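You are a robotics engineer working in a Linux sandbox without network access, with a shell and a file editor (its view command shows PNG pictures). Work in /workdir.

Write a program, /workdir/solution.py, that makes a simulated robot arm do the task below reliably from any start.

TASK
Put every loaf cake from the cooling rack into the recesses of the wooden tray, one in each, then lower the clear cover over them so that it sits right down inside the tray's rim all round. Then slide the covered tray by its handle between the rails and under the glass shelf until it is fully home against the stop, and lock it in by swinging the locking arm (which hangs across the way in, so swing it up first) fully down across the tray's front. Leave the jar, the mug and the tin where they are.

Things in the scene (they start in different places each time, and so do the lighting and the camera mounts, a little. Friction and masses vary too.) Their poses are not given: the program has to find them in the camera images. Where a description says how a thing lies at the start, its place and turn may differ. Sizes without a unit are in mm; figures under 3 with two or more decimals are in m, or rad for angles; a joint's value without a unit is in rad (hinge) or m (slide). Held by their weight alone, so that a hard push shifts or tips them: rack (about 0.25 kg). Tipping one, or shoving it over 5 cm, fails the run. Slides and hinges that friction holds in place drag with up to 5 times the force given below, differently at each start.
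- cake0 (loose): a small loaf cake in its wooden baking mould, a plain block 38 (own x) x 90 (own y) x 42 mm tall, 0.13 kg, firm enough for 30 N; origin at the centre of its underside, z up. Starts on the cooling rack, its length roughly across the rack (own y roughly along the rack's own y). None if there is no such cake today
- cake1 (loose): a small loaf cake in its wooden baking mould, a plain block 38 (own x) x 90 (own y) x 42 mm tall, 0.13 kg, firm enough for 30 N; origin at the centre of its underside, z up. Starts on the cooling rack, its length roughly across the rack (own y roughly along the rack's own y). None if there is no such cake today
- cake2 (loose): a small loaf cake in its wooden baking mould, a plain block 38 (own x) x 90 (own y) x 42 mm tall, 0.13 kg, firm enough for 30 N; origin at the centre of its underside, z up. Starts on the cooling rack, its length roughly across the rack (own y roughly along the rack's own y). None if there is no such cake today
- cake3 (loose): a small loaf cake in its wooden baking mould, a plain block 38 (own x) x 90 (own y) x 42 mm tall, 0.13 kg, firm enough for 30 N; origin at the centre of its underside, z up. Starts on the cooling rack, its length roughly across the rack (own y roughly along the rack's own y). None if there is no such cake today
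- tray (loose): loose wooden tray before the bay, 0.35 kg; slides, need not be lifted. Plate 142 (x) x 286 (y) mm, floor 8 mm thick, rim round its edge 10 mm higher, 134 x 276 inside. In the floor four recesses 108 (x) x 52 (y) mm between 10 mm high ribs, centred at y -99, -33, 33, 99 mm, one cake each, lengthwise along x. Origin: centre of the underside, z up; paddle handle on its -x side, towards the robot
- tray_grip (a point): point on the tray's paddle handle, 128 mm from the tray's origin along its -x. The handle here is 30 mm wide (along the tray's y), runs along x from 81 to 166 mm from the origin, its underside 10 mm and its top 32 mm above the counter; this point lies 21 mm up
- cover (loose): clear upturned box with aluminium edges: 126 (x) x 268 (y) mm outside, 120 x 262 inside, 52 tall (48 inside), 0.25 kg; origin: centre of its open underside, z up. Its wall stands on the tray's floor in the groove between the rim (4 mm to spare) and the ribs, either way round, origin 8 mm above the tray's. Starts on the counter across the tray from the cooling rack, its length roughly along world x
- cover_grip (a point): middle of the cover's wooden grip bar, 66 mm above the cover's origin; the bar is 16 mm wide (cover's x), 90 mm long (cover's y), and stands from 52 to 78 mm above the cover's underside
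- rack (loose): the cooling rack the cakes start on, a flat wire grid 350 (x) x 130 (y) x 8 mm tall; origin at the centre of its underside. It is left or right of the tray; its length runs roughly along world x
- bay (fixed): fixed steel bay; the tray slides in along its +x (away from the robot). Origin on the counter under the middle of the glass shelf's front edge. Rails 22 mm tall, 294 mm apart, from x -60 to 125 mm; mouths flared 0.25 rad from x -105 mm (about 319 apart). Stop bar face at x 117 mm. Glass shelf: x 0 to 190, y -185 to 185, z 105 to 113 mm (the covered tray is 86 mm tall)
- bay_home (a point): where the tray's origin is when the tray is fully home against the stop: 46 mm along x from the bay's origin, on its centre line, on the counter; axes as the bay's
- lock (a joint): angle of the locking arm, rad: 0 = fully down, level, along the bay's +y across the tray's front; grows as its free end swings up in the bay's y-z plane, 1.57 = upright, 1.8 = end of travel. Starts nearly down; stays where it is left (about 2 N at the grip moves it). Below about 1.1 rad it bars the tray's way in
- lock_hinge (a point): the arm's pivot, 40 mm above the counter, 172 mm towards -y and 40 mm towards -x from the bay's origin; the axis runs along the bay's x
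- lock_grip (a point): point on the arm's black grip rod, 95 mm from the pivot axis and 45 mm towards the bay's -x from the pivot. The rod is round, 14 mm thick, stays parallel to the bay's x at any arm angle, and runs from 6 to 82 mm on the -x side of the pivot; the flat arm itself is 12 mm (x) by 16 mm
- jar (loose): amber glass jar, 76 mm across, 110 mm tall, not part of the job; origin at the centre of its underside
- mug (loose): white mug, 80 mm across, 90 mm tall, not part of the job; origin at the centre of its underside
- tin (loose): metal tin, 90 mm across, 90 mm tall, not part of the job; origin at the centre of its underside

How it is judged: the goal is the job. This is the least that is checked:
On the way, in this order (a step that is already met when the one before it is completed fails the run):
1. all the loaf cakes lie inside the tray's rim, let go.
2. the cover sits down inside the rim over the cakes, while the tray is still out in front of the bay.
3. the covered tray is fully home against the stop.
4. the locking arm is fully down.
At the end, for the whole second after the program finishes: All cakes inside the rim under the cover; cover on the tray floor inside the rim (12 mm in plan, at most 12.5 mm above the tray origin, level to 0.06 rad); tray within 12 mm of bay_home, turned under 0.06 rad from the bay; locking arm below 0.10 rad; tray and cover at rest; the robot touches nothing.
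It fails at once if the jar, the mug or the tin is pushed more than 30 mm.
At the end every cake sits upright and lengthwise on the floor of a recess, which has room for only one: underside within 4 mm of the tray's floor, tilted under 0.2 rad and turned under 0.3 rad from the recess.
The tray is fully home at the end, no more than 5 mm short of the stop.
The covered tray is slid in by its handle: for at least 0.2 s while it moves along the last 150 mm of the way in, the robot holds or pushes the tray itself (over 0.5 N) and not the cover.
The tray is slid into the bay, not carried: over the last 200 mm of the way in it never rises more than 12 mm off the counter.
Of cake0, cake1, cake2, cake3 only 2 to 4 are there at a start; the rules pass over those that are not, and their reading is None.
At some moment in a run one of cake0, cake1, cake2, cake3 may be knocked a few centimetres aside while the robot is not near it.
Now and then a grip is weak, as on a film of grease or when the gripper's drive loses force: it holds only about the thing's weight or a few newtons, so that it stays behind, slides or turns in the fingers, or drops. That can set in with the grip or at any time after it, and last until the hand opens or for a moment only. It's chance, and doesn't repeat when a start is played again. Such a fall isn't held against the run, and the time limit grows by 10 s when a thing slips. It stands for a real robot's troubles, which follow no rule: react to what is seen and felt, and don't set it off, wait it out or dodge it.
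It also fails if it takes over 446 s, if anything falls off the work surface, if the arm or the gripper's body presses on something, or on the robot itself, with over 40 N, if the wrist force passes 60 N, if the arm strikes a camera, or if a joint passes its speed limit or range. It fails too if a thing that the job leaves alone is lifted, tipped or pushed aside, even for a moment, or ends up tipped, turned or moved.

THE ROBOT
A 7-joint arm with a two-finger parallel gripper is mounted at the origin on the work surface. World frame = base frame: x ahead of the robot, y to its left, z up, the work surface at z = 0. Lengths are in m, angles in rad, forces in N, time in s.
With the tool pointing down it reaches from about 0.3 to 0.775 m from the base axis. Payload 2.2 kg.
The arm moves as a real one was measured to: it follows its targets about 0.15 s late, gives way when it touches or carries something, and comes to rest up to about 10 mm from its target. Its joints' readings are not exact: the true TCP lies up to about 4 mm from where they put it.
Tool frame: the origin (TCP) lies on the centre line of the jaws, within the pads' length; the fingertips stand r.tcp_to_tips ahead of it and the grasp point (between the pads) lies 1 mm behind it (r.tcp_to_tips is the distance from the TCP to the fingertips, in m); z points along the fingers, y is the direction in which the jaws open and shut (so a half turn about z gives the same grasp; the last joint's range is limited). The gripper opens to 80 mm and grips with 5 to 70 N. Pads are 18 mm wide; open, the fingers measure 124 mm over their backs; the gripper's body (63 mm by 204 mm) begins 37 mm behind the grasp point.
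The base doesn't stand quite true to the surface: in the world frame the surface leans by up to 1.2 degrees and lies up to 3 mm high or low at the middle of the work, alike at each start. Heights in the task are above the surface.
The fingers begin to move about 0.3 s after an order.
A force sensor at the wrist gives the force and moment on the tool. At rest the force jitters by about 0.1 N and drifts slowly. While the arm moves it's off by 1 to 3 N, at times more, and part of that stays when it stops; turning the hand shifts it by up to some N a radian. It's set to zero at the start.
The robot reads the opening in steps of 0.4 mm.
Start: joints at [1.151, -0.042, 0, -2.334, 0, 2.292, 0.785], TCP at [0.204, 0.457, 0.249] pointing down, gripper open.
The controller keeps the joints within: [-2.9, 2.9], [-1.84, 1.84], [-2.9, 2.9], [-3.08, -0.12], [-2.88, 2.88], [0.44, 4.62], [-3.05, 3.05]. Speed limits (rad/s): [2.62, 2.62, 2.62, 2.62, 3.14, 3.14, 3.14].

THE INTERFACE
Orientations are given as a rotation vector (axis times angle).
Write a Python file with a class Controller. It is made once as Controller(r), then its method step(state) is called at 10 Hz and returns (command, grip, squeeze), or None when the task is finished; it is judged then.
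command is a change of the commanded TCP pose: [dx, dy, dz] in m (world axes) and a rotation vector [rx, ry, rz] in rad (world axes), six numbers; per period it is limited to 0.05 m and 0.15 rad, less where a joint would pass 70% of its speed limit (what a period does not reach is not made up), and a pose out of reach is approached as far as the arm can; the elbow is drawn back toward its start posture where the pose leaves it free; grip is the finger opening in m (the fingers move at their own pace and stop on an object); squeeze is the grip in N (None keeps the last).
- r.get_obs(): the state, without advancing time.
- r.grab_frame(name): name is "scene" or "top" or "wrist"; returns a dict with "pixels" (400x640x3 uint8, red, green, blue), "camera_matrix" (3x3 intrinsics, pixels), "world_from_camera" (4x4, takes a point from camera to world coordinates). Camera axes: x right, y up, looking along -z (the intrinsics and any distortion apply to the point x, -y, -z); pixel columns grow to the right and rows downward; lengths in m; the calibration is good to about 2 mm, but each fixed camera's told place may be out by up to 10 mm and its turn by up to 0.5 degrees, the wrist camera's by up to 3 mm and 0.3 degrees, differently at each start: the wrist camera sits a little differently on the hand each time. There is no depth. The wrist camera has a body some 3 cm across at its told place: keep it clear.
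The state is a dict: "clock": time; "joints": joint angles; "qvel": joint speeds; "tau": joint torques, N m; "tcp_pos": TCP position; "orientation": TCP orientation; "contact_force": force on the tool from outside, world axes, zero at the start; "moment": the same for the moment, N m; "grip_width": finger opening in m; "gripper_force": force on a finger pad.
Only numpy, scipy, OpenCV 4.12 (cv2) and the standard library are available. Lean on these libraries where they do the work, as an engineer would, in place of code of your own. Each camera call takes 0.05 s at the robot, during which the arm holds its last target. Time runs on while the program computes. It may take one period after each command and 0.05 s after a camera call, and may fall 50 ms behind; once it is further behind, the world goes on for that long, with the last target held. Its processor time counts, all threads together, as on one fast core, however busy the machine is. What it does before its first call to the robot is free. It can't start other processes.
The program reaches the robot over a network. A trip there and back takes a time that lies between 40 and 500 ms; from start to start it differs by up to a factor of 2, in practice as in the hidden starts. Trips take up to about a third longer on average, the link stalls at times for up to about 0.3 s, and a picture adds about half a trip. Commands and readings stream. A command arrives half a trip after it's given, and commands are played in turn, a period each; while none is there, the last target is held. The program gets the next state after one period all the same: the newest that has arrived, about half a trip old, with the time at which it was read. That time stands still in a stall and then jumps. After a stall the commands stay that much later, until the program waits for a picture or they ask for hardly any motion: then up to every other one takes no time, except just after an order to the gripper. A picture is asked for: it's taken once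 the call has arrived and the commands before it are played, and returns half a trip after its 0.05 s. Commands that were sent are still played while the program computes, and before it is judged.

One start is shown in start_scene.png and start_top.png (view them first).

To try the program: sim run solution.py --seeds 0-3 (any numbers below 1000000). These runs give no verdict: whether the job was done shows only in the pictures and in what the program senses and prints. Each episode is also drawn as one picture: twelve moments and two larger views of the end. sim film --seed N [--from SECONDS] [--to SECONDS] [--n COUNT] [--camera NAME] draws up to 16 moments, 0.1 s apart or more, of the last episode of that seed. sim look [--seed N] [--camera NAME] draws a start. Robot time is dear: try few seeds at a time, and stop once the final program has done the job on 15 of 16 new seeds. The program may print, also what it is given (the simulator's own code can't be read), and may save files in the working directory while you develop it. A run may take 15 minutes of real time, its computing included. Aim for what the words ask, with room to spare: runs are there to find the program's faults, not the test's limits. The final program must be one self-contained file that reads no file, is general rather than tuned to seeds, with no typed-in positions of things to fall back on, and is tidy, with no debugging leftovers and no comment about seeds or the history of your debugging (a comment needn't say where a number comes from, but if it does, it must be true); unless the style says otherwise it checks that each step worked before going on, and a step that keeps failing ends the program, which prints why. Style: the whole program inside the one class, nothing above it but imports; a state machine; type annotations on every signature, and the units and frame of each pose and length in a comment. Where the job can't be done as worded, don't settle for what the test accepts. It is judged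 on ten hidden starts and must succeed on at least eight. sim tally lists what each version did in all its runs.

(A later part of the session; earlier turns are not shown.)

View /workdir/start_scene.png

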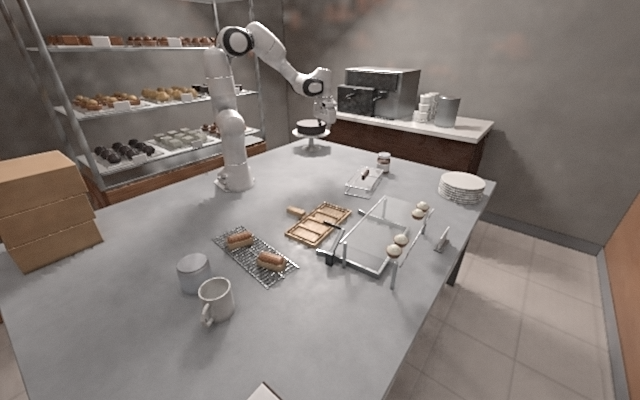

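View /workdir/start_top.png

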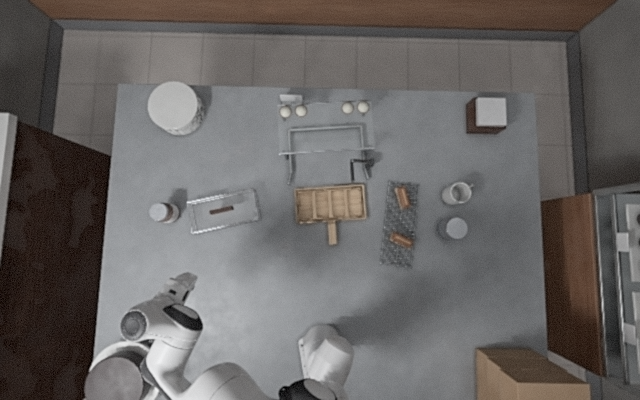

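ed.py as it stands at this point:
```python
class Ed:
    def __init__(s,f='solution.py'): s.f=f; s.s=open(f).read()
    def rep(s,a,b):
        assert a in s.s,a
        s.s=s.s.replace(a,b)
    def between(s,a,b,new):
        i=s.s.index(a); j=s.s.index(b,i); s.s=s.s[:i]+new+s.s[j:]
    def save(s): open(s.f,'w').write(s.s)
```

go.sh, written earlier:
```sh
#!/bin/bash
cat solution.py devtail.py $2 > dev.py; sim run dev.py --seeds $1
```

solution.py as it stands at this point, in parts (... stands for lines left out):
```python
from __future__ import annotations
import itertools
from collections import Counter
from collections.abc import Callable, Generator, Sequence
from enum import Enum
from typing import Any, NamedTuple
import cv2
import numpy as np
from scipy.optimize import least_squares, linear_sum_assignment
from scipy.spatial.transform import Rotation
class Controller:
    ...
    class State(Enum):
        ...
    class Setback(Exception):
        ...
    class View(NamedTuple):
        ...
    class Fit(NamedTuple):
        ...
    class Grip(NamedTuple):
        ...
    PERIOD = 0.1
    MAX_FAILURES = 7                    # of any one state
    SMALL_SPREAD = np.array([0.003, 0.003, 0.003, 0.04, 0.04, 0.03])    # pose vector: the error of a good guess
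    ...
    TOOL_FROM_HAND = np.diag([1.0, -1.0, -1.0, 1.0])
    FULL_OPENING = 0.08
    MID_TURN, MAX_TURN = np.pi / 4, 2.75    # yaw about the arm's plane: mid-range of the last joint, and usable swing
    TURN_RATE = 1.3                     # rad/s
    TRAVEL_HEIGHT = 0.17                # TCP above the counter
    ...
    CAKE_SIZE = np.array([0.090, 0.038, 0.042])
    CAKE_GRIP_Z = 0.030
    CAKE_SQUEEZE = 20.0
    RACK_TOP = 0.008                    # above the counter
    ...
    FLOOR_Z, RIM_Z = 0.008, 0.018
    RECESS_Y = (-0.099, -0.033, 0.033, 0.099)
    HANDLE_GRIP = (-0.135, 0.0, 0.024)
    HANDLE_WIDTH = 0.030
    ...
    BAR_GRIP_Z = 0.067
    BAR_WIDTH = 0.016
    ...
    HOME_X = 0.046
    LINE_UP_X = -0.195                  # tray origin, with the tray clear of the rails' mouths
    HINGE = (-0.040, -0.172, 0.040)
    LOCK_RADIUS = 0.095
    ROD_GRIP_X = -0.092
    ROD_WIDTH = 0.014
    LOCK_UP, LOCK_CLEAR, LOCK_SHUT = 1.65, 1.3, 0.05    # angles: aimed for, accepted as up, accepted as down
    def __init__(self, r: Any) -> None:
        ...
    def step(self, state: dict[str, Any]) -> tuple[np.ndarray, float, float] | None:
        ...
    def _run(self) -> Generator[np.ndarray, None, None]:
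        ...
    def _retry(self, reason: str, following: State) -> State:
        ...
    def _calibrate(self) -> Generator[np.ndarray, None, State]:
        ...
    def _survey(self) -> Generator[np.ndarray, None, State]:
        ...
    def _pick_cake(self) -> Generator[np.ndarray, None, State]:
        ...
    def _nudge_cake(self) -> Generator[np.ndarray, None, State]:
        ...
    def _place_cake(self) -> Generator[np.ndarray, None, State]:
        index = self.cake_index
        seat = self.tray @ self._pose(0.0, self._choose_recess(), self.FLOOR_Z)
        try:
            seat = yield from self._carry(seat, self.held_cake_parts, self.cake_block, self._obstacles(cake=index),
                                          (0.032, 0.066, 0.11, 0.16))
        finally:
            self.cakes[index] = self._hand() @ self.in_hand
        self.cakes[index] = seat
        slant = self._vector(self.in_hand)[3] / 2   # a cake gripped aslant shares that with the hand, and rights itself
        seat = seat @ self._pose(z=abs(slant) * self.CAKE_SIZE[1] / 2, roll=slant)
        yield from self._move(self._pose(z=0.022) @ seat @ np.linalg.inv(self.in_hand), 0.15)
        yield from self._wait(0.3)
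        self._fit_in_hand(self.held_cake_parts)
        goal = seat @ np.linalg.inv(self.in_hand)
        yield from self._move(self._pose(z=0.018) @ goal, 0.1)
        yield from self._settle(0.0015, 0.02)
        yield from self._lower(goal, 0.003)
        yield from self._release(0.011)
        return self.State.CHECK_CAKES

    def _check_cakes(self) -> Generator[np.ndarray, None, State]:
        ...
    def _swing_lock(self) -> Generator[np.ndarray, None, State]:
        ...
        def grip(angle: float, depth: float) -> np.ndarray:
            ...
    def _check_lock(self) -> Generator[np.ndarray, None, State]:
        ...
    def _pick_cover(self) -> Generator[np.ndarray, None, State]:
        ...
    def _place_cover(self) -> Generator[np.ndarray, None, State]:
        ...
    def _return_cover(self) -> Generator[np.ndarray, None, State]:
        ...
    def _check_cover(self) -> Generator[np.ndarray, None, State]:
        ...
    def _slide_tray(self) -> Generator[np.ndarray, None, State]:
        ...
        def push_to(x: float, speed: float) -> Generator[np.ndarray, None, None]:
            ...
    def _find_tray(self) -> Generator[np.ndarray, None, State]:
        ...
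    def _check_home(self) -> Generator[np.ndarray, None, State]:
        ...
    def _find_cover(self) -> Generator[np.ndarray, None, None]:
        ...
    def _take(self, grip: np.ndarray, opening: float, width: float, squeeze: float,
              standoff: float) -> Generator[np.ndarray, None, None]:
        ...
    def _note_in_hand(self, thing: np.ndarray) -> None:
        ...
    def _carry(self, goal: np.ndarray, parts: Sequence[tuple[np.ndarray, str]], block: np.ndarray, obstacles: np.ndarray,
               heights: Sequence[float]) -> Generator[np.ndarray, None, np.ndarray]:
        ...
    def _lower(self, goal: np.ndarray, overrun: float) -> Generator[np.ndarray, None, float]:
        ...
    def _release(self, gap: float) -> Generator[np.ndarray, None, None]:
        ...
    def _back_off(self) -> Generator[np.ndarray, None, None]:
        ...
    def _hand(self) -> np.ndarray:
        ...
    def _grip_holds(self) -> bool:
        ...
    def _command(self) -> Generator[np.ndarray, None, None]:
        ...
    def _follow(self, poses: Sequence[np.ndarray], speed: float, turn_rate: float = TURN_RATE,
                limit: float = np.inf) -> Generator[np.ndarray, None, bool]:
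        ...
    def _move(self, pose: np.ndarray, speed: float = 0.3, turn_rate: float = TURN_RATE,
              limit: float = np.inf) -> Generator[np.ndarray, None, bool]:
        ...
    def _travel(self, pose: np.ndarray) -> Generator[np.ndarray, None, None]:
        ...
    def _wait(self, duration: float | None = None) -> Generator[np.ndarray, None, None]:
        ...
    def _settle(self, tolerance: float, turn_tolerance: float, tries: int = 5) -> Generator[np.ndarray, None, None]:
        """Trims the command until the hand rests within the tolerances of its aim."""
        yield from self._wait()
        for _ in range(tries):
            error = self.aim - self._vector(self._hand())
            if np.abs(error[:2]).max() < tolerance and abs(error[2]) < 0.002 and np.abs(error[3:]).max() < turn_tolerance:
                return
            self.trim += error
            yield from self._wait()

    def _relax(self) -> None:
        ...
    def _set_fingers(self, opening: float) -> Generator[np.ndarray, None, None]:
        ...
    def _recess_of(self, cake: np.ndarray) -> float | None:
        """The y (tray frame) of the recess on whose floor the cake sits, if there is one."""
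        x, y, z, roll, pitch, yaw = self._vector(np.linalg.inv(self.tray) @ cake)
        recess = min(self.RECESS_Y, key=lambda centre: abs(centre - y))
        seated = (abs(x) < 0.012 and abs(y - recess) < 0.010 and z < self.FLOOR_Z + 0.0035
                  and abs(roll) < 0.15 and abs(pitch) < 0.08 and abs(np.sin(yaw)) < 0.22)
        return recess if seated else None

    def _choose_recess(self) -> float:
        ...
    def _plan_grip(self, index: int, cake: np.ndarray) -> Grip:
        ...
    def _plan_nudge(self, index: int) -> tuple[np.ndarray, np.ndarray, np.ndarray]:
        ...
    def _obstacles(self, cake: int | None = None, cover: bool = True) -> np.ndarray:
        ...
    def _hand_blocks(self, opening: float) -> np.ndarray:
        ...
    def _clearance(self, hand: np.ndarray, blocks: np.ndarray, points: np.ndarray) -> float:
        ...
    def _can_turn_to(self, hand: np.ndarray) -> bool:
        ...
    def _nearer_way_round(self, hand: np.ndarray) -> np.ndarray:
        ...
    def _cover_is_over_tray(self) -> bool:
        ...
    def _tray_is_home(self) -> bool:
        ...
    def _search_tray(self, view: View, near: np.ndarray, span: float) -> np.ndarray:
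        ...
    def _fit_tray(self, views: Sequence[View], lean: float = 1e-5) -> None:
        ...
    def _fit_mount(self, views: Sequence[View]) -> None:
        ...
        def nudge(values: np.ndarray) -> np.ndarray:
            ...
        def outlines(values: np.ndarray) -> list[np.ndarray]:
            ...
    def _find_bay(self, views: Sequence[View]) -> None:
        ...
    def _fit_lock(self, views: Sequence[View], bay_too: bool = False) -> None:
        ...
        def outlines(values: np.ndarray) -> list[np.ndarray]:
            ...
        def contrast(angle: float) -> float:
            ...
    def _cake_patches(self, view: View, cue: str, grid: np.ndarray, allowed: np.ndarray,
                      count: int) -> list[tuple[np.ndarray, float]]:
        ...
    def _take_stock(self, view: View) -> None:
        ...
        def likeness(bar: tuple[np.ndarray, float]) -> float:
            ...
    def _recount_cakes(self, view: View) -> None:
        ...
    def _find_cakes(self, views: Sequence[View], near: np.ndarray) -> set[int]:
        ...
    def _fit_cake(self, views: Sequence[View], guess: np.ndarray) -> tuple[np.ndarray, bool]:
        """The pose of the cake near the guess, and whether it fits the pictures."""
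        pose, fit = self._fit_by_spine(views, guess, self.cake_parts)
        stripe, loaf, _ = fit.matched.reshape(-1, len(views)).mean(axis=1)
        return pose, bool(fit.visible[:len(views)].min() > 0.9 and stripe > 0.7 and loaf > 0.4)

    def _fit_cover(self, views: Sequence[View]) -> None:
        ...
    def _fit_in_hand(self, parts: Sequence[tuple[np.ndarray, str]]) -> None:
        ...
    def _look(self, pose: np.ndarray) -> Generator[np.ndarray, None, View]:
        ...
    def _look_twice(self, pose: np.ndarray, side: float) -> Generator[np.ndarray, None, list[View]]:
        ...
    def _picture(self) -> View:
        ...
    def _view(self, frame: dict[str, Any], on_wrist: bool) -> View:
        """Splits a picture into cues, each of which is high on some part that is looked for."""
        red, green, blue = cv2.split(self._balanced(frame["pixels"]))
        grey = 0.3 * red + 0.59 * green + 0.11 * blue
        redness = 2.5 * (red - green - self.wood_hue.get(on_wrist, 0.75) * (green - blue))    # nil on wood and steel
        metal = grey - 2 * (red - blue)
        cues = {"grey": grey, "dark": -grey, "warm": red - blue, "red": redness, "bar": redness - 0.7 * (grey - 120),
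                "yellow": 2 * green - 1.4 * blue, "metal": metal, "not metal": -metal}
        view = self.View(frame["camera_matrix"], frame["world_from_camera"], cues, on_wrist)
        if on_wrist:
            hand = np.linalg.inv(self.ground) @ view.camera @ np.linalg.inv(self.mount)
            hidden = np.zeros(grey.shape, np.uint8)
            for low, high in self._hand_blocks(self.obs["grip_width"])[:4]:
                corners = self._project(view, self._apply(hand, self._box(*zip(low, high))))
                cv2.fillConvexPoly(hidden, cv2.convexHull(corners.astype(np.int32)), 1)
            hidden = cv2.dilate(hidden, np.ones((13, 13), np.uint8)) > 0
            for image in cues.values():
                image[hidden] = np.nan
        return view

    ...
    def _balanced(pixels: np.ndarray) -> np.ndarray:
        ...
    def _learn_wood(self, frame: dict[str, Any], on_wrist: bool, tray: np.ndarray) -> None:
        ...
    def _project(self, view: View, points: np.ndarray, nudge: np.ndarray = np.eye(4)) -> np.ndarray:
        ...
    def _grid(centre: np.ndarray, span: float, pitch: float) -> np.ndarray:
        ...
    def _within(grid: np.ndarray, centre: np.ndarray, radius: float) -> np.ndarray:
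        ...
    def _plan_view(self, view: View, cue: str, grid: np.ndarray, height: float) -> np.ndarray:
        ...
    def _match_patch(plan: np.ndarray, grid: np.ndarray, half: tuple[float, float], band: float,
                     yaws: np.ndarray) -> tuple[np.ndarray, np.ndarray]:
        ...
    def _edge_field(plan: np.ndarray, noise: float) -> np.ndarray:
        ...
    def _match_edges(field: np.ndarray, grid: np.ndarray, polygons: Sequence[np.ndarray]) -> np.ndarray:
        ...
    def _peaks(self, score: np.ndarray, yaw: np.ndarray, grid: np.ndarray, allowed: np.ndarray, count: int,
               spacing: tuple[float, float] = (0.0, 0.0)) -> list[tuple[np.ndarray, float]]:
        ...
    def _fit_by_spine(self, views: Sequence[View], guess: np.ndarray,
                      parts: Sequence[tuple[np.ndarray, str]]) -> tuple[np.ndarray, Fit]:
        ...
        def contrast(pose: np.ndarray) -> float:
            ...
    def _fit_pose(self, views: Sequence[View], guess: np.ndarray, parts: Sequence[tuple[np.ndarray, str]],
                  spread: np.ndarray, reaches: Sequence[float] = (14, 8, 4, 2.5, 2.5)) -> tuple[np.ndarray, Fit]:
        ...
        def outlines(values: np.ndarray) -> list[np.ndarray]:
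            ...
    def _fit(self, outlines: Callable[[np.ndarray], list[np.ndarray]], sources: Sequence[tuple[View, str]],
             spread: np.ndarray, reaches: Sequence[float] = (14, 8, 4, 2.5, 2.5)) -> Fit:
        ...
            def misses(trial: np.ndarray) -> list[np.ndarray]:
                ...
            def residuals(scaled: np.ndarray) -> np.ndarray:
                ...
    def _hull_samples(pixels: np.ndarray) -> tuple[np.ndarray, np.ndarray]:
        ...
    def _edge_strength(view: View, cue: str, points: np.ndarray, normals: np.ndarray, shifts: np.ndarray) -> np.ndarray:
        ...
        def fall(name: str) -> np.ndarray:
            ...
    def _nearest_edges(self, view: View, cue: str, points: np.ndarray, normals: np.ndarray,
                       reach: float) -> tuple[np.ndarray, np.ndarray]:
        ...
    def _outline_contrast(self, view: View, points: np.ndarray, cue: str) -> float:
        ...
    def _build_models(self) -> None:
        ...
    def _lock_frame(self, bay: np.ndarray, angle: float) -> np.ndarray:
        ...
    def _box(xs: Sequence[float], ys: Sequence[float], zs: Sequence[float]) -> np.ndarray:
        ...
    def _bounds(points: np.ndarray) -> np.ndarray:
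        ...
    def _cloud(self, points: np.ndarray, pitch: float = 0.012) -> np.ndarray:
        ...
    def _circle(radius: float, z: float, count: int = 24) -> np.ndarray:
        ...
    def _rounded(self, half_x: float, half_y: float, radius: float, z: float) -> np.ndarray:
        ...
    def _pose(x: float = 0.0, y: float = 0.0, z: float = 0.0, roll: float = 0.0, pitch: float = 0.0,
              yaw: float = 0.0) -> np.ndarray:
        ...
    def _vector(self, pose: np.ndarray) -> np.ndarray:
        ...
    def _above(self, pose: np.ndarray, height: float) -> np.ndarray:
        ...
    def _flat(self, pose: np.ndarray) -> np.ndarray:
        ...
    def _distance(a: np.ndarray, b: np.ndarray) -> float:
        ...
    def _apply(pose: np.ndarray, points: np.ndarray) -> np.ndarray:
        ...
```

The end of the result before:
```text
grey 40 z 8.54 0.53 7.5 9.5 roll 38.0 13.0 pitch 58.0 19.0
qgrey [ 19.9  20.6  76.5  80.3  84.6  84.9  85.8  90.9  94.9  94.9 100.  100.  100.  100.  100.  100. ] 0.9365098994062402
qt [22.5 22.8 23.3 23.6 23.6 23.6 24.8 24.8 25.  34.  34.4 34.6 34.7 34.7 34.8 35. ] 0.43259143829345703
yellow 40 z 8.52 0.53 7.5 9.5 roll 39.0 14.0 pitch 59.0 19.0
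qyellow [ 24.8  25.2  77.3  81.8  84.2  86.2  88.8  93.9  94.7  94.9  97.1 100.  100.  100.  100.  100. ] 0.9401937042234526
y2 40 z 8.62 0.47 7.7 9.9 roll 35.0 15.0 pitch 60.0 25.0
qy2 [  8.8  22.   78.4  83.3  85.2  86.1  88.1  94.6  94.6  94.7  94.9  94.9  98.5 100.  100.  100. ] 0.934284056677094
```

```bash
cd /workdir; python3 - <<'E'
from ed import *
e=Ed()
e.rep('''"yellow": 2 * green - 1.4 * blue, ''','')
e.rep("stripe > 0.7 and","stripe > 0.6 and")
e.rep("abs(pitch) < 0.08","abs(pitch) < 0.09")
e.save()
E
./go.sh 43,7; grep -v "fit#" data/658341.txt | awk '$1>78 && $1<150'; grep -v "fit#" data/656718.txt | awk '$1>78 && $1<160'
```

```text
seed 43: ran (258.04 s, 8.63 s of it while the program computed)
  peaks (forces smoothed over 0.04 s; joint_speed as a share of its limit): {'wrist_N': 20.51, 'joint_speed': 0.54}
  printed:
    66 s: trouble trying to pick up a cake: the fingers shut to 38 mm with 8 N
    103 s: trouble trying to pick up a cake: there is no room for the hand
    256 s: done; 3 cakes are covered, home and locked in
    TAG 656718 cakes [  -3.4 -101.7    9.2 -125.1  -11.3   -4.8] [ -1.1  99.1   8.   -4.  -31.6  -7.9] [ -2.7  31.8   8.5  -5.3 -11.   -6.2] cover [  -1.4   -0.     8.    -3.6    0.3 1570. ] tray [45.2  1.3 -0.  -0.  -0.   2. ] lock -0.019
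seed 7: ran (250.65 s, 9.83 s of it while the program computed)
  peaks (forces smoothed over 0.04 s; joint_speed as a share of its limit): {'wrist_N': 19.17, 'joint_speed': 0.49}
  printed:
    249 s: done; 4 cakes are covered, home and locked in
    TAG 658341 cakes [-1.4 32.4  8.7  0.6 -4.4  1.8] [ -5.2 -32.8   7.8  -4.  -12.4   4.7] [  -4.1 -100.7    9.3  -88.4  -11.     4.7] [ -0.1  99.    8.2   2.6 -17.6  -0.4] cover [  -0.4    0.3    8.2   -4.7    0.2 1569.6] tray [46.7 -0.3 -0.2 -0.  -0.  11.7] lock -0.012
seed 7 drawn, picture: /workdir/pics/film_11_7.png
seed 43 drawn, picture: /workdir/pics/film_11_43.png
2 run
87.2   settle 1.8s [-0.4 -0.7  0.7  0.1  0.5 -0.4]
89.0   settle 0.1s [-0.1  0.4  0.5  3.7 -2.1  0.1]
90.3 == _place_cake
92.3   in hand [ 35.7  -0.6 -30.2 -12.2  14.1   6.4]
95.7   in hand [ 35.8  -0.7 -30.1 -19.1  13.5   6.2]
100.1   settle 4.1s [-1.3 -0.3  0.8 -1.5  0.1  0.1]
102.1   lowered 0.9 [-0.5 -0.1  2.9] [-1.2 -0.7  3.9 -3.3 -1.   0.3]
104.2 == _check_cakes
107.8 [-1.7 33.   9.2 15.4  9.6  4.2] [ -6.1 -33.4   9.3 -23.8   3.3   2.5] [ -5.1 -98.2   8.6 -23.9  15.2  -5.7] [-187.3  352.2    7.6   31.2    0.7 1232.2]
107.8 == _pick_cake
118.3   settle 2.0s [-0.3 -0.5  0.6  0.4  0.4 -0.1]
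120.1   settle 0.1s [-0.1  0.4  0.5  3.5 -1.8  0.1]
121.4 == _place_cake
122.9   in hand [ -0.5  -0.6 -30.4  -4.7  14.1   2.4]
126.1   in hand [ -0.6  -0.7 -30.6 -14.1  14.5   1.2]
131.9   settle 5.5s [-0.2 -0.1 -0.1 -0.7  0.4  0.1]
134.0   lowered 0.2 [-0.5 -0.2  3. ] [ 0.  -0.2  3.2 -1.6 -0.3  0.2]
136.1 == _check_cakes
140.3 [-1.7 32.8  8.9 11.7  4.   2.5] [ -6.2 -33.3   9.2 -20.4   0.2   2.8] [ -5.4 -98.2   8.5 -25.1  20.6  -8.8] [-2.  99.   8.3  2.7 27.8 16.9]
140.3 == _swing_lock
148.4   settle 3.8s [-0.7  0.1  0.8 -0.6 -2.8  0.1]
79.3   in hand [ -1.1  -0.  -31.4  -2.1   3.3   0.2]
84.1   in hand [ -0.9  -0.6 -32.4  -7.4   5.6   0.7]
89.2   settle 4.8s [ 0.8 -0.  -0.4  0.4  5.7  0.2]
91.3   lowered 3.1 [-0.9 -0.   2.6] [ -3.3  -0.5   6.1   3.1 -16.9   0.5]
93.1 == _check_cakes
97.0 [ -29.9 -469.4    8.    -0.     0.   852.4] [ -1.2  99.1   8.   -3.9 -27.3  -5.2] [ -2.9  31.9   8.6  -2.6 -10.8  -5.9]
97.0 == _pick_cake
102.6 == _nudge_cake
110.4   settle 4.8s [-0.6  0.5  0.2 -0.3  0.1  0.1]
115.9 == _pick_cake
126.6   settle 2.2s [-0.2  0.3  0.1  0.4 -0.4  1.2]
128.4   settle 0.1s [ 0.3 -0.1  0.4 -0.4 -0.9 -0.9]
129.7 == _place_cake
131.4   in hand [ 35.7  -0.1 -31.   -8.9  10.7   2.9]
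135.8   in hand [ 35.5  -0.4 -30.4 -10.6  11.9   3.8]
138.0   settle 1.9s [ 0.4 -0.1 -0.6 -1.1  0.3  0.4]
140.1   lowered 0.8 [-0.3 -0.3  1.1] [-3.7  1.   3.8  4.7 -3.7 -7.1]
142.3 == _check_cakes
146.4 [ -4.1 -97.2   8.2 -14.    7.4 -11. ] [ -3.6  98.9   8.  -14.1  33.7  19.2] [ -2.7  32.7   9.9  12.6 -10.9  -6.1]
146.4 == _swing_lock
155.0   settle 4.3s [-0.6  0.   0.7 -0.8 -1.8  0.1]
157.5   settle 1.0s [-1.3  0.1  1.4 -0.2 -0.4  0.4]
```

```bash
cd /workdir; python3 - <<'E'
from ed import *
e=Ed()
e.between("        x, y, z, roll, pitch, yaw = self._vector(np.linalg.inv(self.tray) @ cake)","        return recess if seated",'''        top = cake @ self._pose(z=self.CAKE_SIZE[2])    # the best measured place on it; resting on a rib lifts it over 3 mm
        x, y, z, roll, pitch, yaw = self._vector(np.linalg.inv(self.tray) @ top)
        recess = min(self.RECESS_Y, key=lambda centre: abs(centre - y))
        seated = (abs(x) < 0.012 and abs(y - recess) < 0.010 and abs(z - self.FLOOR_Z - self.CAKE_SIZE[2]) < 0.0025
                  and abs(roll) < 0.2 and abs(pitch) < 0.09 and abs(np.sin(yaw)) < 0.22)
''')
e.rep("abs(error[2]) < 0.002","abs(error[2]) < 0.003")
e.rep("self._settle(0.0015, 0.02)","self._settle(0.0018, 0.025)")
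e.save()
E
cat > inj.py <<'E'

_Dev = Controller
class Controller(_Dev):
    PLAN = __PLAN__
    def step(s,st):
        if not hasattr(s,'todo'): s.todo=list(s.PLAN); s.until=-1; s.t0=None
        o=super().step(st)
        if o is None: return o
        if s.held_width is None: s.t0=None; s.until=-1
        elif s.t0 is None: s.t0=st['clock']
        if s.todo and s.held_width is not None and s.until<0:
            cur,kind,val,dur,extra=s.todo[0]
            p=np.linalg.inv(s.tray)@s._pose(*s.aim)
            if s.cur==cur and ((kind=='y' and abs(p[1,3])<val) or (kind=='t' and st['clock']-s.t0>val)):
                s.todo.pop(0); s.until=st['clock']+dur; s.w=s.held_width+extra; print('INJECT %.1f'%st['clock'],cur,kind,val)
        if st['clock']<s.until: return o[0],s.w,o[2]
        return o
E
inj(){ sed "s/__PLAN__/$2/" inj.py > inj_now.py; ./go.sh $1 inj_now.py; }; declare -f inj > injf.sh
inj 13 "[('_place_cake','y',0.15,0.5,0.006),('_place_cake','y',0.07,0.5,0.006),('_swing_lock','t',1.0,0.8,0.012),('_slide_tray','t',7,99,0.003)]"
inj 22 "[('_place_cover','y',0.13,0.5,0.006),('_swing_lock','t',1.2,1.0,0.012)]"
```

```text
seed 13: ran (109.35 s, 5.92 s of it while the program computed)
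  peaks (forces smoothed over 0.04 s; joint_speed as a share of its limit): {'wrist_N': 3.37, 'joint_speed': 0.54}
  printed:
    INJECT 27.1 _place_cake y 0.15
    32 s: trouble trying to put a cake into a recess: it slipped out of the fingers
    35 s: trouble trying to check the cakes: the last one moved does not sit in a recess
    38 s: trouble trying to pick up a cake: it is not where it was last seen
    46 s: trouble trying to pick up a cake: it is not where it was last seen
    56 s: trouble trying to pick up a cake: it has moved
    63 s: trouble trying to pick up a cake: it has moved
    82 s: trouble trying to put a cake into a recess: it has turned in the fingers
    86 s: trouble trying to check the cakes: the last one moved does not sit in a recess
    90 s: trouble trying to pick up a cake: it is not where it was last seen
    100 s: trouble trying to pick up a cake: it has moved
    107 s: trouble trying to pick up a cake: it has moved
    Giving up after 7 failures to pick up a cake: it has moved
    TAG 694106 cakes [-276.5  289.6    8.    -0.     0.  1633.4] [-126.    78.8   59.   -21.7   27.1 2214.5] cover None tray [-205.6   11.3   -0.7   -0.    -0.   -73.8] lock 0.452
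seed 13 drawn, picture: /workdir/pics/film_12_13.png
1 run
seed 22: stopped at 239.93 s: the force at the wrist passed 60 N (239.93 s, 10.1 s of it while the program computed)
  peaks (forces smoothed over 0.04 s; joint_speed as a share of its limit): {'wrist_N': 60.19, 'joint_speed': 0.58}
  printed:
    68 s: trouble trying to check the cakes: the last one moved does not sit in a recess
    76 s: trouble trying to check the cakes: the last one moved does not sit in a recess
    INJECT 118.0 _place_cover y 0.13
    123 s: trouble trying to lower the cover into the tray: it slipped out of the fingers
    127 s: trouble trying to check the cover: it is not down inside the rim
    200 s: trouble trying to slide the tray home: it jams
    204 s: trouble trying to check that the tray is home: it stands short of the stop
    INJECT 234.6 _swing_lock t 1.2
    239 s: trouble trying to swing the locking arm: it slipped out of the fingers
seed 22 drawn, picture: /workdir/pics/film_13_22.png
1 run
```

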